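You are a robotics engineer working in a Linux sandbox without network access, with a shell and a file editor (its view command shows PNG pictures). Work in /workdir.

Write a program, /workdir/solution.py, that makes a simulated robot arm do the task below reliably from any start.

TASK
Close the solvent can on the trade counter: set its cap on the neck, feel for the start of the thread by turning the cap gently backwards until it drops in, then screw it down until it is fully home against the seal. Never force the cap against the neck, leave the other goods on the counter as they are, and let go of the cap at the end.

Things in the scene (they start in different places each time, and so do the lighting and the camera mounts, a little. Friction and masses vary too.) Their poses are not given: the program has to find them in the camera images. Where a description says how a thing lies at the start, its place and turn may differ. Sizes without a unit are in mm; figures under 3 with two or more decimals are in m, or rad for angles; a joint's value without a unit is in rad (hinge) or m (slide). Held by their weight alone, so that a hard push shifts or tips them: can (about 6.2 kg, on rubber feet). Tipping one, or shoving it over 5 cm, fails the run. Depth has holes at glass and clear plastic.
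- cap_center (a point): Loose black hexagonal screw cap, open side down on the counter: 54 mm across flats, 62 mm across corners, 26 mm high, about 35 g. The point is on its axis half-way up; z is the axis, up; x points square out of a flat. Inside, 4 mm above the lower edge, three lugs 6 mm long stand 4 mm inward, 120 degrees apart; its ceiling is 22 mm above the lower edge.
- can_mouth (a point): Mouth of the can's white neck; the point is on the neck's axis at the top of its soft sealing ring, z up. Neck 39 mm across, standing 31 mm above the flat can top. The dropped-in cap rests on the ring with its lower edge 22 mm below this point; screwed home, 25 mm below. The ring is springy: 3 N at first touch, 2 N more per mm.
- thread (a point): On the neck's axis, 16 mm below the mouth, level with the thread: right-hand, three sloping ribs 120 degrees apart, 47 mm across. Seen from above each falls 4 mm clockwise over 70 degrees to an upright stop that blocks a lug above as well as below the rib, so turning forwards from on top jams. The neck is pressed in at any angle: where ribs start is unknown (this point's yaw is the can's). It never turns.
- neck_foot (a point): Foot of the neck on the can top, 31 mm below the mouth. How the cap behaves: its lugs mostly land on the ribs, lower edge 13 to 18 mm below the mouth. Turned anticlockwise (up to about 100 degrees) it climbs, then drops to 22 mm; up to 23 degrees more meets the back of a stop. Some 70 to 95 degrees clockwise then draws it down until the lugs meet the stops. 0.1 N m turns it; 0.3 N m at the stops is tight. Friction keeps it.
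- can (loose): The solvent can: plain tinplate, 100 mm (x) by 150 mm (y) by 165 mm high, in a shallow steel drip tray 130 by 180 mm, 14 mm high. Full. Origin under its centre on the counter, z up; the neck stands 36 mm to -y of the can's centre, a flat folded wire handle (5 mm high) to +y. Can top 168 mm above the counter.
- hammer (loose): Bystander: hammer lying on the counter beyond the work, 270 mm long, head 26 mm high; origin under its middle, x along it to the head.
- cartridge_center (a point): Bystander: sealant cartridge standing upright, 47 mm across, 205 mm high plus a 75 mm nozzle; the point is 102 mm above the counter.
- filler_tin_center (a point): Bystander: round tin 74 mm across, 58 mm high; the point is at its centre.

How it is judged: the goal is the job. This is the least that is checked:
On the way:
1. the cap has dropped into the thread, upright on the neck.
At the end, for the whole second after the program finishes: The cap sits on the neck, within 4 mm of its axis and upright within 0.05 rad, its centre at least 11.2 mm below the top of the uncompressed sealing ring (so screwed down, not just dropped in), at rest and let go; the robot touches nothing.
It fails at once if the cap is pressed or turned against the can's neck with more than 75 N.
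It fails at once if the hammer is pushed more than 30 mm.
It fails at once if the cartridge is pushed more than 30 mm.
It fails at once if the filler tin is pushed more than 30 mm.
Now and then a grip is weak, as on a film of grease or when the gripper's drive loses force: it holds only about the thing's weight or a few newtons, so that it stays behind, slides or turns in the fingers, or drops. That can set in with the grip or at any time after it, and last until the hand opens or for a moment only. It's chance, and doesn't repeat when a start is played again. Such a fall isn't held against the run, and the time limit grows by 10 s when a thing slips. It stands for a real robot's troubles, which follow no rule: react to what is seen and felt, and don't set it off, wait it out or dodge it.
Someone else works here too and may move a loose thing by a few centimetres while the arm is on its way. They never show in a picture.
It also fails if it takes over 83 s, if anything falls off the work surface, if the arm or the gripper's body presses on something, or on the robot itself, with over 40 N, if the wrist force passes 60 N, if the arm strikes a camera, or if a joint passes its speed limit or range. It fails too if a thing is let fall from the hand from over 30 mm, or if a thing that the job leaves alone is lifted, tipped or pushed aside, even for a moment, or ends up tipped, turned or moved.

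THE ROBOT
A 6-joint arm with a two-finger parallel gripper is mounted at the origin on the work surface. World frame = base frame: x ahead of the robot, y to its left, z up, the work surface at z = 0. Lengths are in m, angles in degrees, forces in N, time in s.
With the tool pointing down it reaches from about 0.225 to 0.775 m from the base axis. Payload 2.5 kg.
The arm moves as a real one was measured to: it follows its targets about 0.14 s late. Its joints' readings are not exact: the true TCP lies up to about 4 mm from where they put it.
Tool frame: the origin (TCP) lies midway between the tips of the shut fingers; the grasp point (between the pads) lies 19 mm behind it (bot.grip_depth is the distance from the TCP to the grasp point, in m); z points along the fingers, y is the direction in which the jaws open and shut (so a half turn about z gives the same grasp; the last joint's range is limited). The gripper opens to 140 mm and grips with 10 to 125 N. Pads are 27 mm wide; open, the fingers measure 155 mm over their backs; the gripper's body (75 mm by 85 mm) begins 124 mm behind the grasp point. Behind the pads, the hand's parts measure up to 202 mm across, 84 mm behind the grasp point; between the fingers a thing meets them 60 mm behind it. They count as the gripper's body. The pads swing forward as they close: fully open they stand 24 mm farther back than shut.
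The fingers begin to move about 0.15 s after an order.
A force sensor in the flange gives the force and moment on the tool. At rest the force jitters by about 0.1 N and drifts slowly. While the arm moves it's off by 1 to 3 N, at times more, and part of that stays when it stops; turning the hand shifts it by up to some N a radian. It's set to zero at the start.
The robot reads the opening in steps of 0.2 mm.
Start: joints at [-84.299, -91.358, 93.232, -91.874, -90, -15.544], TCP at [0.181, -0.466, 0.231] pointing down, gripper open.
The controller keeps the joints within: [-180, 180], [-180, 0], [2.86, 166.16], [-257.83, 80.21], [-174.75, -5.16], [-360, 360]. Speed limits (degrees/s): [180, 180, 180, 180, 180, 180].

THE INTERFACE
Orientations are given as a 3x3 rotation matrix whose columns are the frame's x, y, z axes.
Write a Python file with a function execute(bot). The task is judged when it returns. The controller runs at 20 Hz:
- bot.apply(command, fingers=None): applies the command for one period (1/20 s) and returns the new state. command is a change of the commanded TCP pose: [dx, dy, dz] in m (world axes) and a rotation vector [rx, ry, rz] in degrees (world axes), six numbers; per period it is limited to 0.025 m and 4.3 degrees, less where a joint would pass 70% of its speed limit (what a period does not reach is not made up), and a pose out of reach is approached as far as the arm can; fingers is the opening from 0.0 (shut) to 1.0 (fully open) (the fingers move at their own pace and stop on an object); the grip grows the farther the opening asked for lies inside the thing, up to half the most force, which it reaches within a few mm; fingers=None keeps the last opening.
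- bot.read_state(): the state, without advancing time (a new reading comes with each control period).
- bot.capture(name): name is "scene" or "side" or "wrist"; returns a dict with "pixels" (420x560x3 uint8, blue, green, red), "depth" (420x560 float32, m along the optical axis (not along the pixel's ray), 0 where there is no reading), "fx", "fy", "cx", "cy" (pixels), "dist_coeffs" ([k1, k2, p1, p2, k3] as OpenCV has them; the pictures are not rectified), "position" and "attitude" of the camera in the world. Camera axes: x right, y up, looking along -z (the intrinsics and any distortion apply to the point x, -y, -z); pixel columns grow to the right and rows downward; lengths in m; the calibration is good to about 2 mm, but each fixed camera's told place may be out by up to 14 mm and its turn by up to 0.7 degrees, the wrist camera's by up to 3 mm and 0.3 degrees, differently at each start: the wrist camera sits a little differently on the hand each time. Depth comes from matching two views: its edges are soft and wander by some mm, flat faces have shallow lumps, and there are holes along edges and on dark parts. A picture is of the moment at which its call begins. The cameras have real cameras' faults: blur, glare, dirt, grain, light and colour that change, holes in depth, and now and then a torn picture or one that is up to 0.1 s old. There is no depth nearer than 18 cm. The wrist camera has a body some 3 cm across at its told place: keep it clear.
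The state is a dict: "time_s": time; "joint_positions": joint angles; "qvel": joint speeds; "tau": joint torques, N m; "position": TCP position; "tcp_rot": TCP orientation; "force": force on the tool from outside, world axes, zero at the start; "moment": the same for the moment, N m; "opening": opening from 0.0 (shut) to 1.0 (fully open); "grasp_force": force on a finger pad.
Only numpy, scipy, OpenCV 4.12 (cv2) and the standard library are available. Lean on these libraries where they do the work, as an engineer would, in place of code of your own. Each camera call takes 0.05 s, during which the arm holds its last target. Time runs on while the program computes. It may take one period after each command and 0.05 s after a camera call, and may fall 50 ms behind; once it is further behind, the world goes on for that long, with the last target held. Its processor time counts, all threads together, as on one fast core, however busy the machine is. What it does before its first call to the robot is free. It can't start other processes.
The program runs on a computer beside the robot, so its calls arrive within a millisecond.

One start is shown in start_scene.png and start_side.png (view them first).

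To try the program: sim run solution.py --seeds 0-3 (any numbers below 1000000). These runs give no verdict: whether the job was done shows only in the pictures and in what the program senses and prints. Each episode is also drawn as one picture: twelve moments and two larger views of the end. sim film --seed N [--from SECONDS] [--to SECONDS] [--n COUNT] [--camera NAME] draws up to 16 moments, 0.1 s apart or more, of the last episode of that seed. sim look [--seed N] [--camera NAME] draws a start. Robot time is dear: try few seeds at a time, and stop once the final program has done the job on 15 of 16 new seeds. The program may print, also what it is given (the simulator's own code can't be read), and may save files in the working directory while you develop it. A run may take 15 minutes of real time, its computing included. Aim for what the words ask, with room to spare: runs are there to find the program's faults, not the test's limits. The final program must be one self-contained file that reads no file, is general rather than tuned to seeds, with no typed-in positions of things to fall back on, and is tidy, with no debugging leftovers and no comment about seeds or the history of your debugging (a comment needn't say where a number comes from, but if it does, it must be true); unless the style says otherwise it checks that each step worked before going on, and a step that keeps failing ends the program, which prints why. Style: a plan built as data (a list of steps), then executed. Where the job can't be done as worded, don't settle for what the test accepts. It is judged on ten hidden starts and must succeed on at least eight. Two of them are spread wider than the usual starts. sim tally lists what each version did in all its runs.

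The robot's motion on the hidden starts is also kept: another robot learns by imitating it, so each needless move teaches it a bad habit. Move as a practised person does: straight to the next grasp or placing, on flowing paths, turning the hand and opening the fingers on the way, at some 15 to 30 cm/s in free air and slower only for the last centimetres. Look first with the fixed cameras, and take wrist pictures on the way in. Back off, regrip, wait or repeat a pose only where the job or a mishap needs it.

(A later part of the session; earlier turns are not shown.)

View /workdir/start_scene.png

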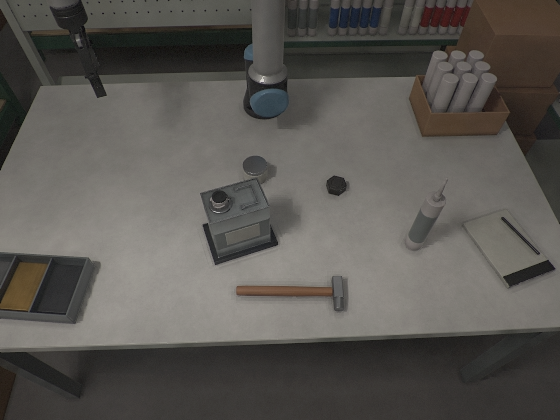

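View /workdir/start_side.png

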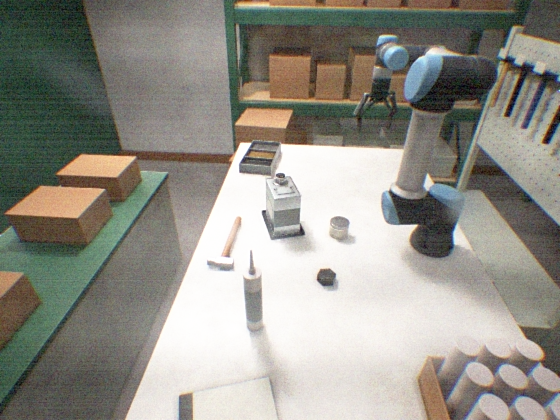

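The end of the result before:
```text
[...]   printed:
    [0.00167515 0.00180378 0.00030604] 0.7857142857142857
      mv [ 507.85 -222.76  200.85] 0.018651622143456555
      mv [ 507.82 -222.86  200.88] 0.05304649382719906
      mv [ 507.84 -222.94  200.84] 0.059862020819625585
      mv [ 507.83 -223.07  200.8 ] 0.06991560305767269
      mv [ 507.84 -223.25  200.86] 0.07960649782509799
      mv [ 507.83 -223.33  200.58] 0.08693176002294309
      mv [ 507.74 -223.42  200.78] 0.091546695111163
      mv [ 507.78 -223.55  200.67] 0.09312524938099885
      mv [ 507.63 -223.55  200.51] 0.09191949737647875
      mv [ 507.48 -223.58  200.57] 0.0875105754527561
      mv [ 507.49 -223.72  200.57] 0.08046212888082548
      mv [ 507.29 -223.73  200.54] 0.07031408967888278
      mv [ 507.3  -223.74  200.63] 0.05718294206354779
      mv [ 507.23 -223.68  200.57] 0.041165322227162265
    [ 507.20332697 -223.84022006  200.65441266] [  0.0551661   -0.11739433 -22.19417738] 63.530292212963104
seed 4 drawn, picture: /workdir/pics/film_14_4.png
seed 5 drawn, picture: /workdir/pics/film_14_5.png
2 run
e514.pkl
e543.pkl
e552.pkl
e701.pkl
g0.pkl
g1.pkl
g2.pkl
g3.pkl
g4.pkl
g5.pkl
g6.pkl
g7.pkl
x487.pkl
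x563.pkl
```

```bash
cd /workdir; cat > t3.py <<'E'
import pickle,numpy as np
np.set_printoptions(precision=2,suppress=True,linewidth=150)
for f,st in (('x563',6),('x487',8)):
    log,shots,i0,m,off,F0,M0,y0=pickle.load(open(f'd/{f}.pkl','rb')); print(f)
    for i in range(i0,len(log)):
        p,y,ff,s=log[i]; R=s['tcp_rot']; F=s['force']-F0
        if i%st==0 or abs(F[2]-(log[i-1][3]['force']-F0)[2])>.8 or abs(s['moment'][2]-log[i-1][3]['moment'][2])>.03:
            print('%.2f zc %.2f z %.2f yc %.1f y %.1f'%(s['time_s'],(p[2]+off[2]-m[2])*1e3,(s['position'][2]+off[2]-m[2])*1e3,np.degrees(y-y0),(np.degrees(np.arctan2(R[1,0],R[0,0])-y0)+180)%360-180),F,s['moment']-M0,(s['position']-p)[:2]*1e3,round(s['grasp_force']))
E
python3 t3.py
```

View /workdir/pics/film_14_4.png

```text
x563
14.15 zc 2.80 z 2.97 yc 0.0 y 0.0 [ 0.23 -0.03  0.15] [-0.   -0.01 -0.  ] [-0.02  0.01] 64
14.45 zc 1.60 z 2.08 yc 0.0 y 0.0 [ 0.16 -0.06 -0.07] [-0.   -0.01 -0.  ] [-0.02  0.01] 64
14.75 zc 0.40 z 0.89 yc 0.0 y 0.0 [ 0.3  -0.03  0.17] [-0.01  0.    0.  ] [-0.02  0.02] 64
15.05 zc -0.80 z -0.31 yc 0.0 y -0.0 [ 0.35 -0.82 -0.2 ] [-0.02  0.01  0.01] [-0.02  0.01] 64
15.35 zc -2.00 z -1.51 yc 0.0 y -0.0 [ 0.29 -0.87 -0.04] [-0.01  0.01  0.01] [-0.02  0.01] 64
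15.65 zc -3.20 z -2.71 yc 0.0 y -0.0 [ 0.2  -0.08  0.24] [-0.01  0.01  0.01] [-0.02  0.01] 64
15.95 zc -4.40 z -3.91 yc 0.0 y -0.0 [-0.09 -0.41  0.02] [-0.01  0.02  0.  ] [-0.02  0.01] 64
16.25 zc -5.60 z -5.11 yc 0.0 y 0.0 [-0.93 -0.29 -0.11] [-0.02  0.02  0.02] [-0.02  0.01] 64
16.55 zc -6.80 z -6.31 yc 0.0 y 0.0 [-0.4  -0.31  0.16] [0.   0.01 0.01] [-0.02  0.01] 64
16.85 zc -8.00 z -7.52 yc 0.0 y -0.0 [-0.09 -0.38  0.14] [-0.01  0.01  0.01] [-0.02  0.01] 64
17.15 zc -9.20 z -8.71 yc 0.0 y 0.0 [-0.34 -0.12  0.14] [-0.01  0.02  0.  ] [-0.02  0.01] 64
17.45 zc -10.40 z -9.91 yc 0.0 y 0.0 [0.07 0.17 0.08] [-0.    0.01 -0.  ] [-0.02  0.02] 64
17.75 zc -11.60 z -11.12 yc 0.0 y -0.0 [ 0.23 -0.15  0.2 ] [ 0.  0. -0.] [-0.03  0.02] 64
18.05 zc -12.80 z -12.31 yc 0.0 y -0.0 [-0.19 -0.25  0.72] [-0.07  0.09  0.01] [-0.04 -0.01] 64
18.35 zc -14.00 z -13.50 yc 0.0 y -0.0 [-0.06 -1.02  0.45] [-0.18  0.19  0.01] [-0.08 -0.06] 64
18.40 zc -14.20 z -13.66 yc 0.0 y -0.0 [-0.49 -0.88  1.82] [-0.18  0.24  0.  ] [-0.05 -0.08] 64
18.45 zc -14.40 z -13.79 yc 0.0 y -0.0 [-1.14 -0.51  3.03] [-0.15  0.31 -0.  ] [-0.02 -0.12] 64
18.50 zc -14.60 z -13.91 yc 0.0 y -0.0 [-1.19 -0.6   4.29] [-0.13  0.41 -0.01] [ 0.01 -0.15] 65
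18.55 zc -14.60 z -14.01 yc 0.0 y -0.0 [-1.13 -0.59  5.62] [-0.09  0.49 -0.02] [ 0.04 -0.19] 65
18.65 zc -14.60 z -14.12 yc 0.0 y -0.0 [-1.63 -0.63  7.  ] [-0.06  0.61 -0.03] [ 0.08 -0.23] 65
18.95 zc -14.60 z -14.15 yc 0.0 y -0.0 [-1.75 -0.31  7.21] [-0.03  0.65 -0.04] [ 0.09 -0.24] 65
19.25 zc -14.49 z -14.12 yc 1.8 y 0.5 [-1.7  -0.26  7.01] [-0.16  0.59 -0.07] [ 0.1  -0.27] 65
19.55 zc -14.20 z -13.86 yc 5.4 y 3.8 [-1.49  0.23  7.06] [-0.11  0.62 -0.08] [ 0.1  -0.29] 65
19.85 zc -13.91 z -13.59 yc 9.0 y 7.4 [-2.19 -0.43  6.85] [-0.03  0.78 -0.07] [ 0.05 -0.25] 65
20.15 zc -13.69 z -13.39 yc 12.6 y 11.0 [-1.67  0.21  6.2 ] [ 0.01  0.68 -0.06] [ 0.04 -0.21] 65
20.45 zc -13.53 z -13.27 yc 16.2 y 14.6 [-0.52  0.13  5.35] [-0.05  0.57 -0.03] [ 0.02 -0.19] 65
20.75 zc -13.45 z -13.26 yc 19.8 y 18.2 [-1.26 -0.55  3.22] [-0.06  0.6  -0.  ] [-0.06 -0.11] 65
21.05 zc -13.52 z -13.32 yc 23.4 y 21.8 [-0.44 -1.52  1.95] [-0.33  0.33  0.01] [-0.03 -0.19] 64
21.20 zc -13.61 z -13.45 yc 24.6 y 23.3 [-0.23 -1.61  1.2 ] [-0.36  0.31  0.03] [-0.06 -0.17] 64
21.35 zc -13.78 z -13.61 yc 24.6 y 24.4 [-0.07 -1.77  0.64] [-0.38  0.29  0.03] [-0.09 -0.15] 64
21.65 zc -14.14 z -13.91 yc 24.6 y 24.6 [-0.32 -1.51  1.79] [-0.39  0.28  0.04] [-0.06 -0.19] 64
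21.85 zc -14.26 z -14.10 yc 26.4 y 25.1 [-0.65 -1.14  1.4 ] [-0.33  0.33  0.02] [-0.07 -0.17] 64
21.95 zc -14.37 z -14.23 yc 26.4 y 25.9 [-0.47 -1.66  0.92] [-0.34  0.33  0.01] [-0.11 -0.14] 64
22.25 zc -14.75 z -14.56 yc 26.4 y 26.4 [ 0.38 -1.04  1.17] [-0.35  0.31  0.03] [-0.09 -0.15] 64
22.55 zc -15.09 z -14.88 yc 26.4 y 26.4 [ 0.   -1.51  1.7 ] [-0.35  0.36  0.05] [-0.08 -0.17] 64
22.85 zc -15.39 z -15.17 yc 26.4 y 26.4 [-0.34 -1.23  1.71] [-0.35  0.4   0.07] [-0.08 -0.19] 64
23.15 zc -15.63 z -15.46 yc 27.6 y 26.6 [-0.33 -1.58  2.09] [-0.31  0.43  0.05] [-0.09 -0.17] 64
23.20 zc -15.66 z -15.52 yc 28.2 y 26.9 [-0.18 -1.44  1.2 ] [-0.29  0.41  0.05] [-0.11 -0.14] 64
23.45 zc -15.98 z -15.82 yc 28.2 y 28.1 [-0.22 -2.07  0.77] [-0.33  0.33  0.02] [-0.13 -0.12] 64
23.75 zc -16.38 z -16.21 yc 28.2 y 28.2 [-0.21 -1.8   0.33] [-0.35  0.33  0.03] [-0.12 -0.13] 64
24.05 zc -16.78 z -16.62 yc 28.2 y 28.2 [-0.37 -1.57  0.39] [-0.34  0.33  0.02] [-0.13 -0.12] 64
24.35 zc -17.19 z -17.03 yc 28.2 y 28.2 [-0.33 -1.78  0.59] [-0.34  0.32  0.03] [-0.13 -0.12] 64
24.65 zc -17.60 z -17.43 yc 28.2 y 28.2 [ 0.06 -1.42  0.48] [-0.36  0.28  0.02] [-0.12 -0.13] 64
24.95 zc -18.01 z -17.84 yc 28.2 y 28.2 [-0.1  -1.55  0.03] [-0.37  0.25  0.02] [-0.11 -0.13] 64
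25.25 zc -18.43 z -18.25 yc 28.2 y 28.2 [-0.32 -1.86 -0.07] [-0.37  0.25  0.01] [-0.1  -0.13] 64
25.55 zc -18.87 z -18.69 yc 28.2 y 28.2 [ 0.1  -1.94  0.37] [-0.38  0.24  0.02] [-0.1  -0.13] 64
25.85 zc -19.29 z -19.12 yc 28.2 y 28.2 [ 0.48 -1.59  0.61] [-0.37  0.24  0.02] [-0.1  -0.13] 64
26.15 zc -19.69 z -19.51 yc 28.2 y 28.2 [ 0.68 -1.42  0.76] [-0.36  0.24  0.02] [-0.09 -0.14] 64
26.45 zc -20.10 z -19.92 yc 28.2 y 28.2 [ 0.16 -1.61  0.06] [-0.37  0.23  0.02] [-0.1  -0.14] 64
26.75 zc -20.54 z -20.36 yc 28.2 y 28.2 [-0.24 -1.53  0.33] [-0.37  0.24  0.02] [-0.1  -0.13] 64
27.05 zc -20.96 z -20.76 yc 28.2 y 28.2 [-0.38 -1.29  1.33] [-0.33  0.31 -0.  ] [-0.09 -0.14] 64
27.15 zc -21.06 z -20.82 yc 28.2 y 28.2 [-0.52 -0.86  2.78] [-0.26  0.44  0.  ] [-0.07 -0.16] 64
27.35 zc -21.10 z -20.92 yc 30.0 y 29.2 [-0.19 -0.88  3.9 ] [-0.23  0.55 -0.  ] [-0.08 -0.17] 64
27.65 zc -21.10 z -20.94 yc 30.0 y 30.0 [-0.6  -1.09  3.26] [-0.23  0.56 -0.01] [-0.08 -0.17] 64
28.00 zc -21.11 z -20.94 yc 29.3 y 30.0 [-0.53 -0.94  3.39] [-0.23  0.54 -0.01] [-0.08 -0.18] 64
28.05 zc -21.11 z -20.93 yc 28.5 y 29.8 [-0.21 -1.28  2.56] [-0.29  0.39  0.02] [-0.07 -0.19] 64
28.15 zc -21.15 z -20.90 yc 27.0 y 28.8 [ 0.57 -1.4   2.08] [-0.49  0.13  0.04] [ 0.05 -0.25] 64
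28.30 zc -21.23 z -20.91 yc 24.8 y 26.7 [ 0.62 -2.95  2.8 ] [-0.6   0.03  0.05] [ 0.1  -0.31] 64
28.60 zc -21.31 z -21.00 yc 20.3 y 22.2 [ 0.62 -2.31  3.56] [-0.61  0.    0.04] [ 0.12 -0.33] 64
28.90 zc -21.38 z -21.05 yc 15.8 y 17.7 [ 0.59 -1.9   3.04] [-0.58  0.    0.05] [ 0.13 -0.32] 64
29.20 zc -21.45 z -21.13 yc 11.3 y 13.2 [ 0.21 -1.7   3.1 ] [-0.54  0.02  0.04] [ 0.13 -0.32] 65
29.30 zc -21.49 z -21.15 yc 9.8 y 11.7 [ 0.34 -2.88  3.47] [-0.55  0.01  0.04] [ 0.13 -0.31] 65
29.50 zc -21.52 z -21.20 yc 6.8 y 8.7 [-0.04 -1.85  3.14] [-0.52  0.02  0.05] [ 0.14 -0.31] 65
29.80 zc -21.63 z -21.31 yc 2.3 y 4.2 [ 0.8  -1.6   2.29] [-0.52 -0.07  0.05] [ 0.13 -0.29] 64
30.10 zc -21.80 z -21.54 yc -2.2 y -0.3 [ 0.37 -1.3   1.33] [-0.6  -0.21  0.06] [ 0.11 -0.28] 64
30.40 zc -22.10 z -21.84 yc -6.7 y -4.8 [ 0.49 -1.51 -0.39] [-0.63 -0.29  0.07] [ 0.1  -0.25] 64
30.70 zc -22.45 z -22.19 yc -11.2 y -9.3 [ 0.68 -1.44 -0.14] [-0.76 -0.38  0.11] [ 0.11 -0.29] 64
30.90 zc -22.69 z -22.45 yc -14.2 y -12.3 [ 0.19 -1.8   0.31] [-0.75 -0.28  0.1 ] [ 0.09 -0.3 ] 64
31.00 zc -22.81 z -22.55 yc -15.7 y -13.8 [-0.28 -1.9  -0.4 ] [-0.72 -0.33  0.11] [ 0.1  -0.28] 64
31.30 zc -23.20 z -22.94 yc -20.3 y -18.3 [ 0.4  -1.69 -0.08] [-0.81 -0.33  0.12] [ 0.1 -0.3] 64
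31.60 zc -23.60 z -23.33 yc -24.8 y -22.8 [ 0.17 -2.03 -0.31] [-0.99 -0.23  0.16] [ 0.06 -0.38] 64
31.80 zc -23.83 z -23.55 yc -27.8 y -25.8 [-0.11 -0.93 -0.45] [-0.64 -0.26  0.11] [ 0.09 -0.3 ] 64
31.85 zc -23.90 z -23.61 yc -28.5 y -26.6 [ 0.54 -1.2   0.69] [-0.63 -0.31  0.11] [ 0.11 -0.28] 64
31.90 zc -23.95 z -23.66 yc -29.3 y -27.3 [ 0.36 -1.13  0.36] [-0.56 -0.31  0.1 ] [ 0.13 -0.26] 64
31.95 zc -24.00 z -23.70 yc -30.0 y -28.1 [ 0.45 -0.85  1.5 ] [-0.51 -0.3   0.1 ] [ 0.14 -0.25] 64
32.05 zc -24.07 z -23.76 yc -31.5 y -29.6 [-0.15 -0.57  2.65] [-0.44 -0.2   0.09] [ 0.17 -0.25] 64
32.10 zc -24.09 z -23.78 yc -32.3 y -30.3 [-0.36 -0.73  1.64] [-0.48 -0.21  0.09] [ 0.17 -0.26] 64
32.20 zc -24.17 z -23.86 yc -33.8 y -31.8 [-0.14 -0.1   2.1 ] [-0.46 -0.21  0.09] [ 0.16 -0.26] 64
32.50 zc -24.31 z -23.96 yc -38.3 y -36.3 [-0.65 -0.31  3.04] [-0.42 -0.08  0.09] [ 0.17 -0.29] 64
32.80 zc -24.30 z -23.97 yc -42.8 y -40.8 [-0.41  0.47  3.94] [-0.42 -0.13  0.11] [ 0.21 -0.3 ] 65
32.95 zc -24.31 z -23.93 yc -45.0 y -43.1 [-1.37 -2.78  3.41] [-1.19  0.17  0.18] [ 0.14 -0.53] 65
33.00 zc -24.31 z -23.93 yc -45.8 y -43.8 [-1.76 -2.82  3.76] [-1.36  0.34  0.25] [ 0.09 -0.63] 65
33.05 zc -24.32 z -23.93 yc -46.5 y -44.6 [-2.32 -3.19  4.29] [-1.43  0.62  0.36] [ 0.03 -0.69] 65
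33.10 zc -24.32 z -23.93 yc -46.5 y -45.3 [-3.74 -2.87  4.98] [-1.39  0.9   0.52] [-0.04 -0.72] 65
33.15 zc -24.32 z -23.94 yc -46.5 y -45.8 [-3.53 -2.41  4.99] [-1.36  1.01  0.65] [-0.09 -0.71] 65
33.20 zc -24.32 z -23.95 yc -46.5 y -46.1 [-3.54 -2.36  5.1 ] [-1.33  1.05  0.7 ] [-0.11 -0.7 ] 65
33.40 zc -24.32 z -23.95 yc -46.5 y -46.5 [-3.71 -2.29  4.68] [-1.32  1.06  0.72] [-0.12 -0.68] 65
33.75 zc -24.32 z -23.95 yc -46.5 y -46.5 [-3.87 -2.37  4.81] [-1.31  1.05  0.73] [-0.12 -0.68] 65
33.90 zc -24.32 z -24.31 yc -46.5 y -46.5 [-0.28  2.66  0.24] [ 0.12  0.01 -0.01] [-0.11 -0.2 ] 0
34.05 zc -24.32 z -24.32 yc -46.5 y -46.5 [-0.58  2.34  0.16] [0.06 0.03 0.  ] [-0.01 -0.  ] 0
x487
14.15 zc 2.80 z 2.96 yc 0.0 y -0.0 [ 0.2  -0.38  0.13] [ 0.01 -0.   -0.  ] [-0.02  0.01] 64
14.55 zc 1.20 z 1.68 yc 0.0 y -0.0 [-0.21 -0.07  0.26] [0.   0.02 0.01] [-0.02  0.01] 64
14.95 zc -0.40 z 0.08 yc 0.0 y -0.0 [-0.24 -0.3   0.25] [0.04 0.04 0.02] [-0.02  0.01] 64
15.35 zc -2.00 z -1.52 yc 0.0 y -0.0 [-0.53 -0.04 -0.14] [0.02 0.04 0.03] [-0.02  0.01] 64
15.75 zc -3.60 z -3.13 yc 0.0 y -0.0 [-0.69 -0.13 -0.05] [0.01 0.03 0.01] [-0.02  0.01] 64
16.15 zc -5.20 z -4.73 yc 0.0 y -0.0 [-0.57 -0.55  0.2 ] [0.01 0.04 0.03] [-0.02  0.01] 64
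16.55 zc -6.80 z -6.32 yc 0.0 y -0.0 [-0.02 -0.42  0.01] [-0.   -0.01 -0.01] [-0.02  0.01] 64
16.95 zc -8.40 z -7.92 yc 0.0 y -0.0 [-0.42 -0.32  0.38] [0.02 0.03 0.01] [-0.02  0.01] 64
17.35 zc -10.00 z -9.53 yc 0.0 y -0.0 [-0.41  0.08 -0.04] [0.03 0.02 0.02] [-0.03  0.02] 64
17.75 zc -11.60 z -11.13 yc 0.0 y -0.0 [ 0.06  0.03 -0.83] [0.   0.04 0.01] [-0.03  0.02] 64
18.15 zc -13.20 z -12.72 yc 0.0 y -0.0 [-0.34 -0.49  0.13] [-0.01  0.04 -0.  ] [-0.02  0.01] 64
18.20 zc -13.40 z -12.88 yc 0.0 y -0.0 [-0.48 -0.4   1.4 ] [0.02 0.08 0.01] [-0. -0.] 64
18.30 zc -13.80 z -13.12 yc 0.0 y -0.0 [-0.82  0.08  3.27] [ 0.1   0.19 -0.  ] [ 0.05 -0.04] 64
18.35 zc -14.00 z -13.23 yc 0.0 y 0.0 [-0.64  0.64  4.71] [0.17 0.27 0.  ] [ 0.08 -0.06] 64
18.40 zc -14.00 z -13.34 yc 0.0 y 0.0 [-1.25  0.58  5.77] [0.19 0.33 0.02] [ 0.11 -0.09] 64
18.55 zc -14.00 z -13.44 yc 0.0 y 0.0 [-1.09  1.04  6.63] [ 0.24  0.4  -0.  ] [ 0.16 -0.12] 64
18.95 zc -14.00 z -13.45 yc 0.0 y 0.0 [-1.56  0.98  6.81] [ 0.26  0.4  -0.  ] [ 0.17 -0.13] 64
19.35 zc -13.77 z -13.45 yc 4.8 y 3.2 [0.18 0.4  4.04] [ 0.03  0.16 -0.  ] [ 0.12 -0.12] 64
19.50 zc -13.77 z -13.53 yc 6.6 y 5.0 [-0.14 -1.    2.18] [-0.17  0.06  0.01] [ 0.08 -0.12] 64
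19.75 zc -13.99 z -13.78 yc 7.8 y 7.5 [ 0.99 -1.03  1.35] [-0.23 -0.16  0.02] [ 0.06 -0.12] 64
20.15 zc -14.40 z -14.14 yc 8.4 y 7.8 [ 0.26 -1.15  2.05] [-0.27 -0.14  0.04] [ 0.1  -0.16] 64
20.55 zc -14.81 z -14.55 yc 9.0 y 9.0 [ 0.17 -1.32  1.15] [-0.31 -0.16  0.05] [ 0.09 -0.13] 64
20.95 zc -15.24 z -14.94 yc 9.0 y 9.0 [ 0.53 -1.85  1.73] [-0.44 -0.21  0.07] [ 0.12 -0.2 ] 64
21.35 zc -15.58 z -15.38 yc 10.8 y 10.6 [ 0.2  -0.67  0.71] [-0.23 -0.12  0.03] [ 0.05 -0.12] 64
21.75 zc -16.09 z -15.87 yc 10.8 y 10.8 [ 0.65 -1.17  0.95] [-0.26 -0.18  0.03] [ 0.06 -0.1 ] 64
22.15 zc -16.61 z -16.38 yc 10.8 y 10.8 [ 0.68 -0.86  1.16] [-0.31 -0.23  0.03] [ 0.07 -0.14] 64
22.20 zc -16.67 z -16.44 yc 10.8 y 10.8 [ 0.97 -1.14  0.26] [-0.32 -0.23  0.04] [ 0.07 -0.13] 64
22.55 zc -17.16 z -16.92 yc 10.8 y 10.8 [ 0.44 -1.17  0.36] [-0.34 -0.25  0.04] [ 0.08 -0.13] 64
22.95 zc -17.63 z -17.33 yc 10.8 y 10.8 [ 0.33 -0.64  2.13] [-0.27 -0.15  0.04] [ 0.12 -0.17] 64
23.30 zc -17.75 z -17.47 yc 15.0 y 13.5 [-1.73 -0.55  3.31] [-0.13  0.24  0.03] [ 0.06 -0.16] 64
23.35 zc -17.76 z -17.48 yc 15.6 y 14.0 [-1.25 -0.91  3.48] [-0.13  0.19  0.01] [ 0.06 -0.16] 64
23.75 zc -17.82 z -17.51 yc 20.4 y 18.8 [-1.33 -1.8   3.38] [-0.24  0.25  0.02] [ 0.06 -0.19] 64
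23.90 zc -17.84 z -17.50 yc 22.2 y 20.6 [-1.   -1.21  3.89] [-0.27  0.22 -0.  ] [ 0.07 -0.22] 64
23.95 zc -17.84 z -17.50 yc 22.8 y 21.2 [-1.8  -1.52  3.99] [-0.29  0.27  0.03] [ 0.08 -0.23] 64
24.15 zc -17.83 z -17.44 yc 25.2 y 23.6 [-1.87 -2.21  4.64] [-0.31  0.29  0.01] [ 0.11 -0.26] 64
24.55 zc -17.64 z -17.14 yc 30.0 y 28.4 [-1.77 -1.61  6.37] [-0.31  0.41 -0.03] [ 0.16 -0.35] 64
24.95 zc -17.29 z -16.77 yc 34.8 y 33.2 [-1.25 -1.31  7.4 ] [-0.26  0.33 -0.02] [ 0.21 -0.34] 64
25.35 zc -16.90 z -16.36 yc 39.6 y 38.0 [-1.71 -1.47  6.97] [-0.27  0.41 -0.03] [ 0.2  -0.36] 64
25.75 zc -16.46 z -15.93 yc 44.4 y 42.8 [-1.87 -1.57  7.36] [-0.25  0.35 -0.  ] [ 0.21 -0.35] 64
26.15 zc -16.05 z -15.50 yc 49.2 y 47.6 [-1.94 -2.18  7.39] [-0.32  0.33  0.01] [ 0.23 -0.36] 64
26.45 zc -15.71 z -15.15 yc 52.8 y 51.2 [-1.35 -2.39  6.99] [-0.28  0.37 -0.02] [ 0.22 -0.36] 64
26.55 zc -15.60 z -15.04 yc 54.0 y 52.4 [-1.03 -2.27  7.4 ] [-0.33  0.33 -0.  ] [ 0.23 -0.37] 64
26.95 zc -15.19 z -14.62 yc 58.8 y 57.2 [-1.37 -2.17  7.86] [-0.28  0.3   0.01] [ 0.25 -0.35] 64
27.35 zc -14.79 z -14.24 yc 63.6 y 62.0 [-1.34 -2.5   6.84] [-0.3   0.24  0.04] [ 0.24 -0.33] 64
27.75 zc -14.49 z -14.00 yc 68.4 y 66.8 [-1.05 -3.07  6.22] [-0.34  0.13  0.08] [ 0.24 -0.28] 64
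27.85 zc -14.42 z -13.93 yc 69.6 y 68.0 [-0.91 -3.35  5.27] [-0.36  0.07  0.11] [ 0.25 -0.3 ] 64
28.10 zc -14.34 z -13.94 yc 72.6 y 71.0 [-0.22 -3.33  3.75] [-0.37 -0.01  0.12] [ 0.2  -0.23] 64
28.15 zc -14.34 z -13.97 yc 73.2 y 71.6 [-0.83 -3.32  3.42] [-0.34  0.01  0.12] [ 0.18 -0.22] 64
28.55 zc -14.49 z -14.25 yc 77.4 y 76.4 [-0.51 -2.71  0.95] [-0.19 -0.08  0.14] [ 0.1  -0.06] 64
28.95 zc -14.98 z -14.70 yc 77.4 y 77.4 [-0.59 -2.55  1.39] [-0.12 -0.07  0.17] [ 0.11 -0.03] 64
29.35 zc -15.35 z -15.06 yc 78.0 y 78.0 [-0.52 -2.73  1.91] [-0.11 -0.09  0.19] [ 0.13 -0.03] 64
29.75 zc -15.75 z -15.54 yc 79.2 y 79.1 [-0.86 -2.99  0.68] [-0.13 -0.05  0.18] [0.07 0.01] 64
30.15 zc -16.21 z -15.97 yc 79.2 y 79.2 [-0.72 -2.85  1.45] [-0.12 -0.05  0.2 ] [ 0.09 -0.  ] 64
30.55 zc -16.59 z -16.36 yc 79.8 y 79.4 [-0.4  -2.66  1.4 ] [-0.1  -0.06  0.2 ] [ 0.09 -0.  ] 64
30.95 zc -17.09 z -16.88 yc 79.8 y 79.8 [-0.39 -2.66  0.15] [-0.12 -0.07  0.18] [0.05 0.02] 64
31.35 zc -17.67 z -17.49 yc 79.8 y 79.8 [-0.79 -2.92  0.37] [-0.13 -0.04  0.18] [0.03 0.03] 64
31.75 zc -18.28 z -18.11 yc 79.8 y 79.8 [-0.81 -2.82 -0.23] [-0.15  0.    0.16] [0.   0.03] 64
32.15 zc -18.59 z -18.62 yc 79.8 y 79.8 [-0.75 -2.95  0.  ] [-0.17  0.05  0.15] [-0.03  0.02] 64
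32.55 zc -18.59 z -18.63 yc 79.8 y 79.8 [-0.58 -2.96 -0.28] [-0.18  0.06  0.15] [-0.02  0.02] 64
32.80 zc -18.85 z -18.76 yc 76.8 y 78.6 [ 0.13 -2.73 -1.84] [-0.19 -0.03  0.19] [-0.02  0.03] 64
32.85 zc -18.94 z -18.86 yc 76.1 y 77.9 [-0.15 -2.94 -2.57] [-0.23 -0.06  0.24] [-0.05  0.04] 63
32.90 zc -19.03 z -19.01 yc 75.3 y 77.2 [-0.14 -3.35 -3.38] [-0.26 -0.09  0.26] [-0.08  0.08] 63
32.95 zc -19.15 z -19.18 yc 74.6 y 76.5 [-0.1  -2.87 -4.34] [-0.26 -0.06  0.26] [-0.12  0.1 ] 63
33.00 zc -19.27 z -19.37 yc 73.8 y 75.7 [-0.82 -2.41 -4.52] [-0.22  0.02  0.24] [-0.17  0.13] 63
33.10 zc -19.54 z -19.72 yc 72.3 y 74.3 [-0.52 -2.64 -5.13] [-0.12  0.16  0.2 ] [-0.28  0.19] 63
33.40 zc -20.30 z -20.43 yc 67.8 y 69.8 [-1.32 -2.59 -4.14] [-0.07  0.11  0.16] [-0.23  0.2 ] 63
33.80 zc -21.17 z -21.22 yc 61.8 y 63.8 [-1.18 -2.99 -2.3 ] [-0.1   0.11  0.14] [-0.15  0.12] 63
33.95 zc -21.45 z -21.41 yc 59.6 y 61.5 [-0.42 -1.38 -0.18] [0.05 0.04 0.16] [-0.08  0.13] 63
34.10 zc -21.63 z -21.57 yc 57.3 y 59.3 [-0.55 -0.72 -0.8 ] [-0.03 -0.08  0.14] [-0.   0.1] 63
34.20 zc -21.77 z -21.70 yc 55.8 y 57.8 [-0.02 -1.48 -0.08] [-0.04 -0.1   0.17] [0.01 0.09] 63
34.60 zc -22.32 z -22.22 yc 49.8 y 51.8 [-0.53 -1.3  -0.53] [-0.1  -0.08  0.19] [0.02 0.05] 63
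35.00 zc -22.85 z -22.72 yc 43.8 y 45.8 [-0.28 -1.08 -0.51] [-0.06 -0.15  0.19] [0.06 0.05] 64
35.20 zc -23.10 z -22.96 yc 40.8 y 42.8 [-0.23 -1.62 -1.2 ] [-0.2  -0.21  0.22] [0.07 0.02] 63
35.35 zc -23.33 z -23.18 yc 38.6 y 40.5 [-0.29 -1.13  0.02] [-0.14 -0.15  0.2 ] [0.05 0.02] 64
35.40 zc -23.39 z -23.23 yc 37.8 y 39.8 [-0.48 -0.77  0.36] [-0.04 -0.14  0.17] [0.06 0.03] 64
35.70 zc -23.76 z -23.61 yc 33.3 y 35.3 [-0.17 -1.22  0.11] [-0.09 -0.23  0.18] [0.08 0.03] 63
35.80 zc -23.88 z -23.72 yc 31.8 y 33.8 [ 0.14 -0.93 -0.52] [-0.12 -0.25  0.21] [0.09 0.03] 63
36.20 zc -24.43 z -24.25 yc 25.8 y 27.8 [ 0.27 -0.5   0.8 ] [ 0.01 -0.19  0.14] [0.1  0.02] 64
36.60 zc -24.76 z -24.50 yc 19.8 y 21.8 [ 0.07 -0.9   2.15] [-0.   -0.22  0.12] [ 0.18 -0.01] 64
36.70 zc -24.82 z -24.54 yc 18.3 y 20.3 [ 0.4  -0.42  2.87] [ 0.02 -0.23  0.09] [ 0.19 -0.03] 64
37.00 zc -24.94 z -24.58 yc 13.8 y 15.8 [-0.   -0.76  2.82] [-0.14 -0.25  0.11] [ 0.23 -0.12] 64
37.20 zc -24.98 z -24.61 yc 10.8 y 12.8 [ 0.1  -0.56  3.79] [-0.1  -0.22  0.11] [ 0.25 -0.12] 64
37.40 zc -24.99 z -24.60 yc 7.8 y 9.8 [ 0.23 -1.61  3.88] [-0.36 -0.27  0.24] [ 0.28 -0.21] 64
37.45 zc -24.99 z -24.61 yc 7.1 y 9.0 [ 0.06 -1.76  3.53] [-0.53 -0.19  0.36] [ 0.26 -0.25] 64
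37.50 zc -24.99 z -24.59 yc 7.1 y 8.3 [ 0.76 -2.39  3.82] [-0.66 -0.13  0.54] [ 0.24 -0.31] 64
37.55 zc -24.99 z -24.59 yc 7.1 y 7.7 [ 0.34 -3.12  3.55] [-0.73 -0.08  0.65] [ 0.21 -0.34] 64
37.60 zc -24.99 z -24.59 yc 7.1 y 7.4 [ 0.23 -2.65  3.65] [-0.72 -0.05  0.7 ] [ 0.2  -0.35] 64
37.80 zc -24.99 z -24.60 yc 7.1 y 7.1 [ 0.48 -2.5   3.56] [-0.69 -0.04  0.72] [ 0.18 -0.34] 64
38.25 zc -24.99 z -24.59 yc 7.1 y 7.1 [ 0.36 -2.01  3.56] [-0.68 -0.04  0.72] [ 0.19 -0.34] 64
38.30 zc -24.99 z -25.00 yc 7.1 y 7.1 [-0.3  -0.6   0.05] [-0.    0.05  0.02] [-0.01 -0.06] 0
38.65 zc -24.99 z -24.99 yc 7.1 y 7.0 [-0.2  -0.67  0.01] [-0.04  0.03  0.01] [-0.  0.] 0
```

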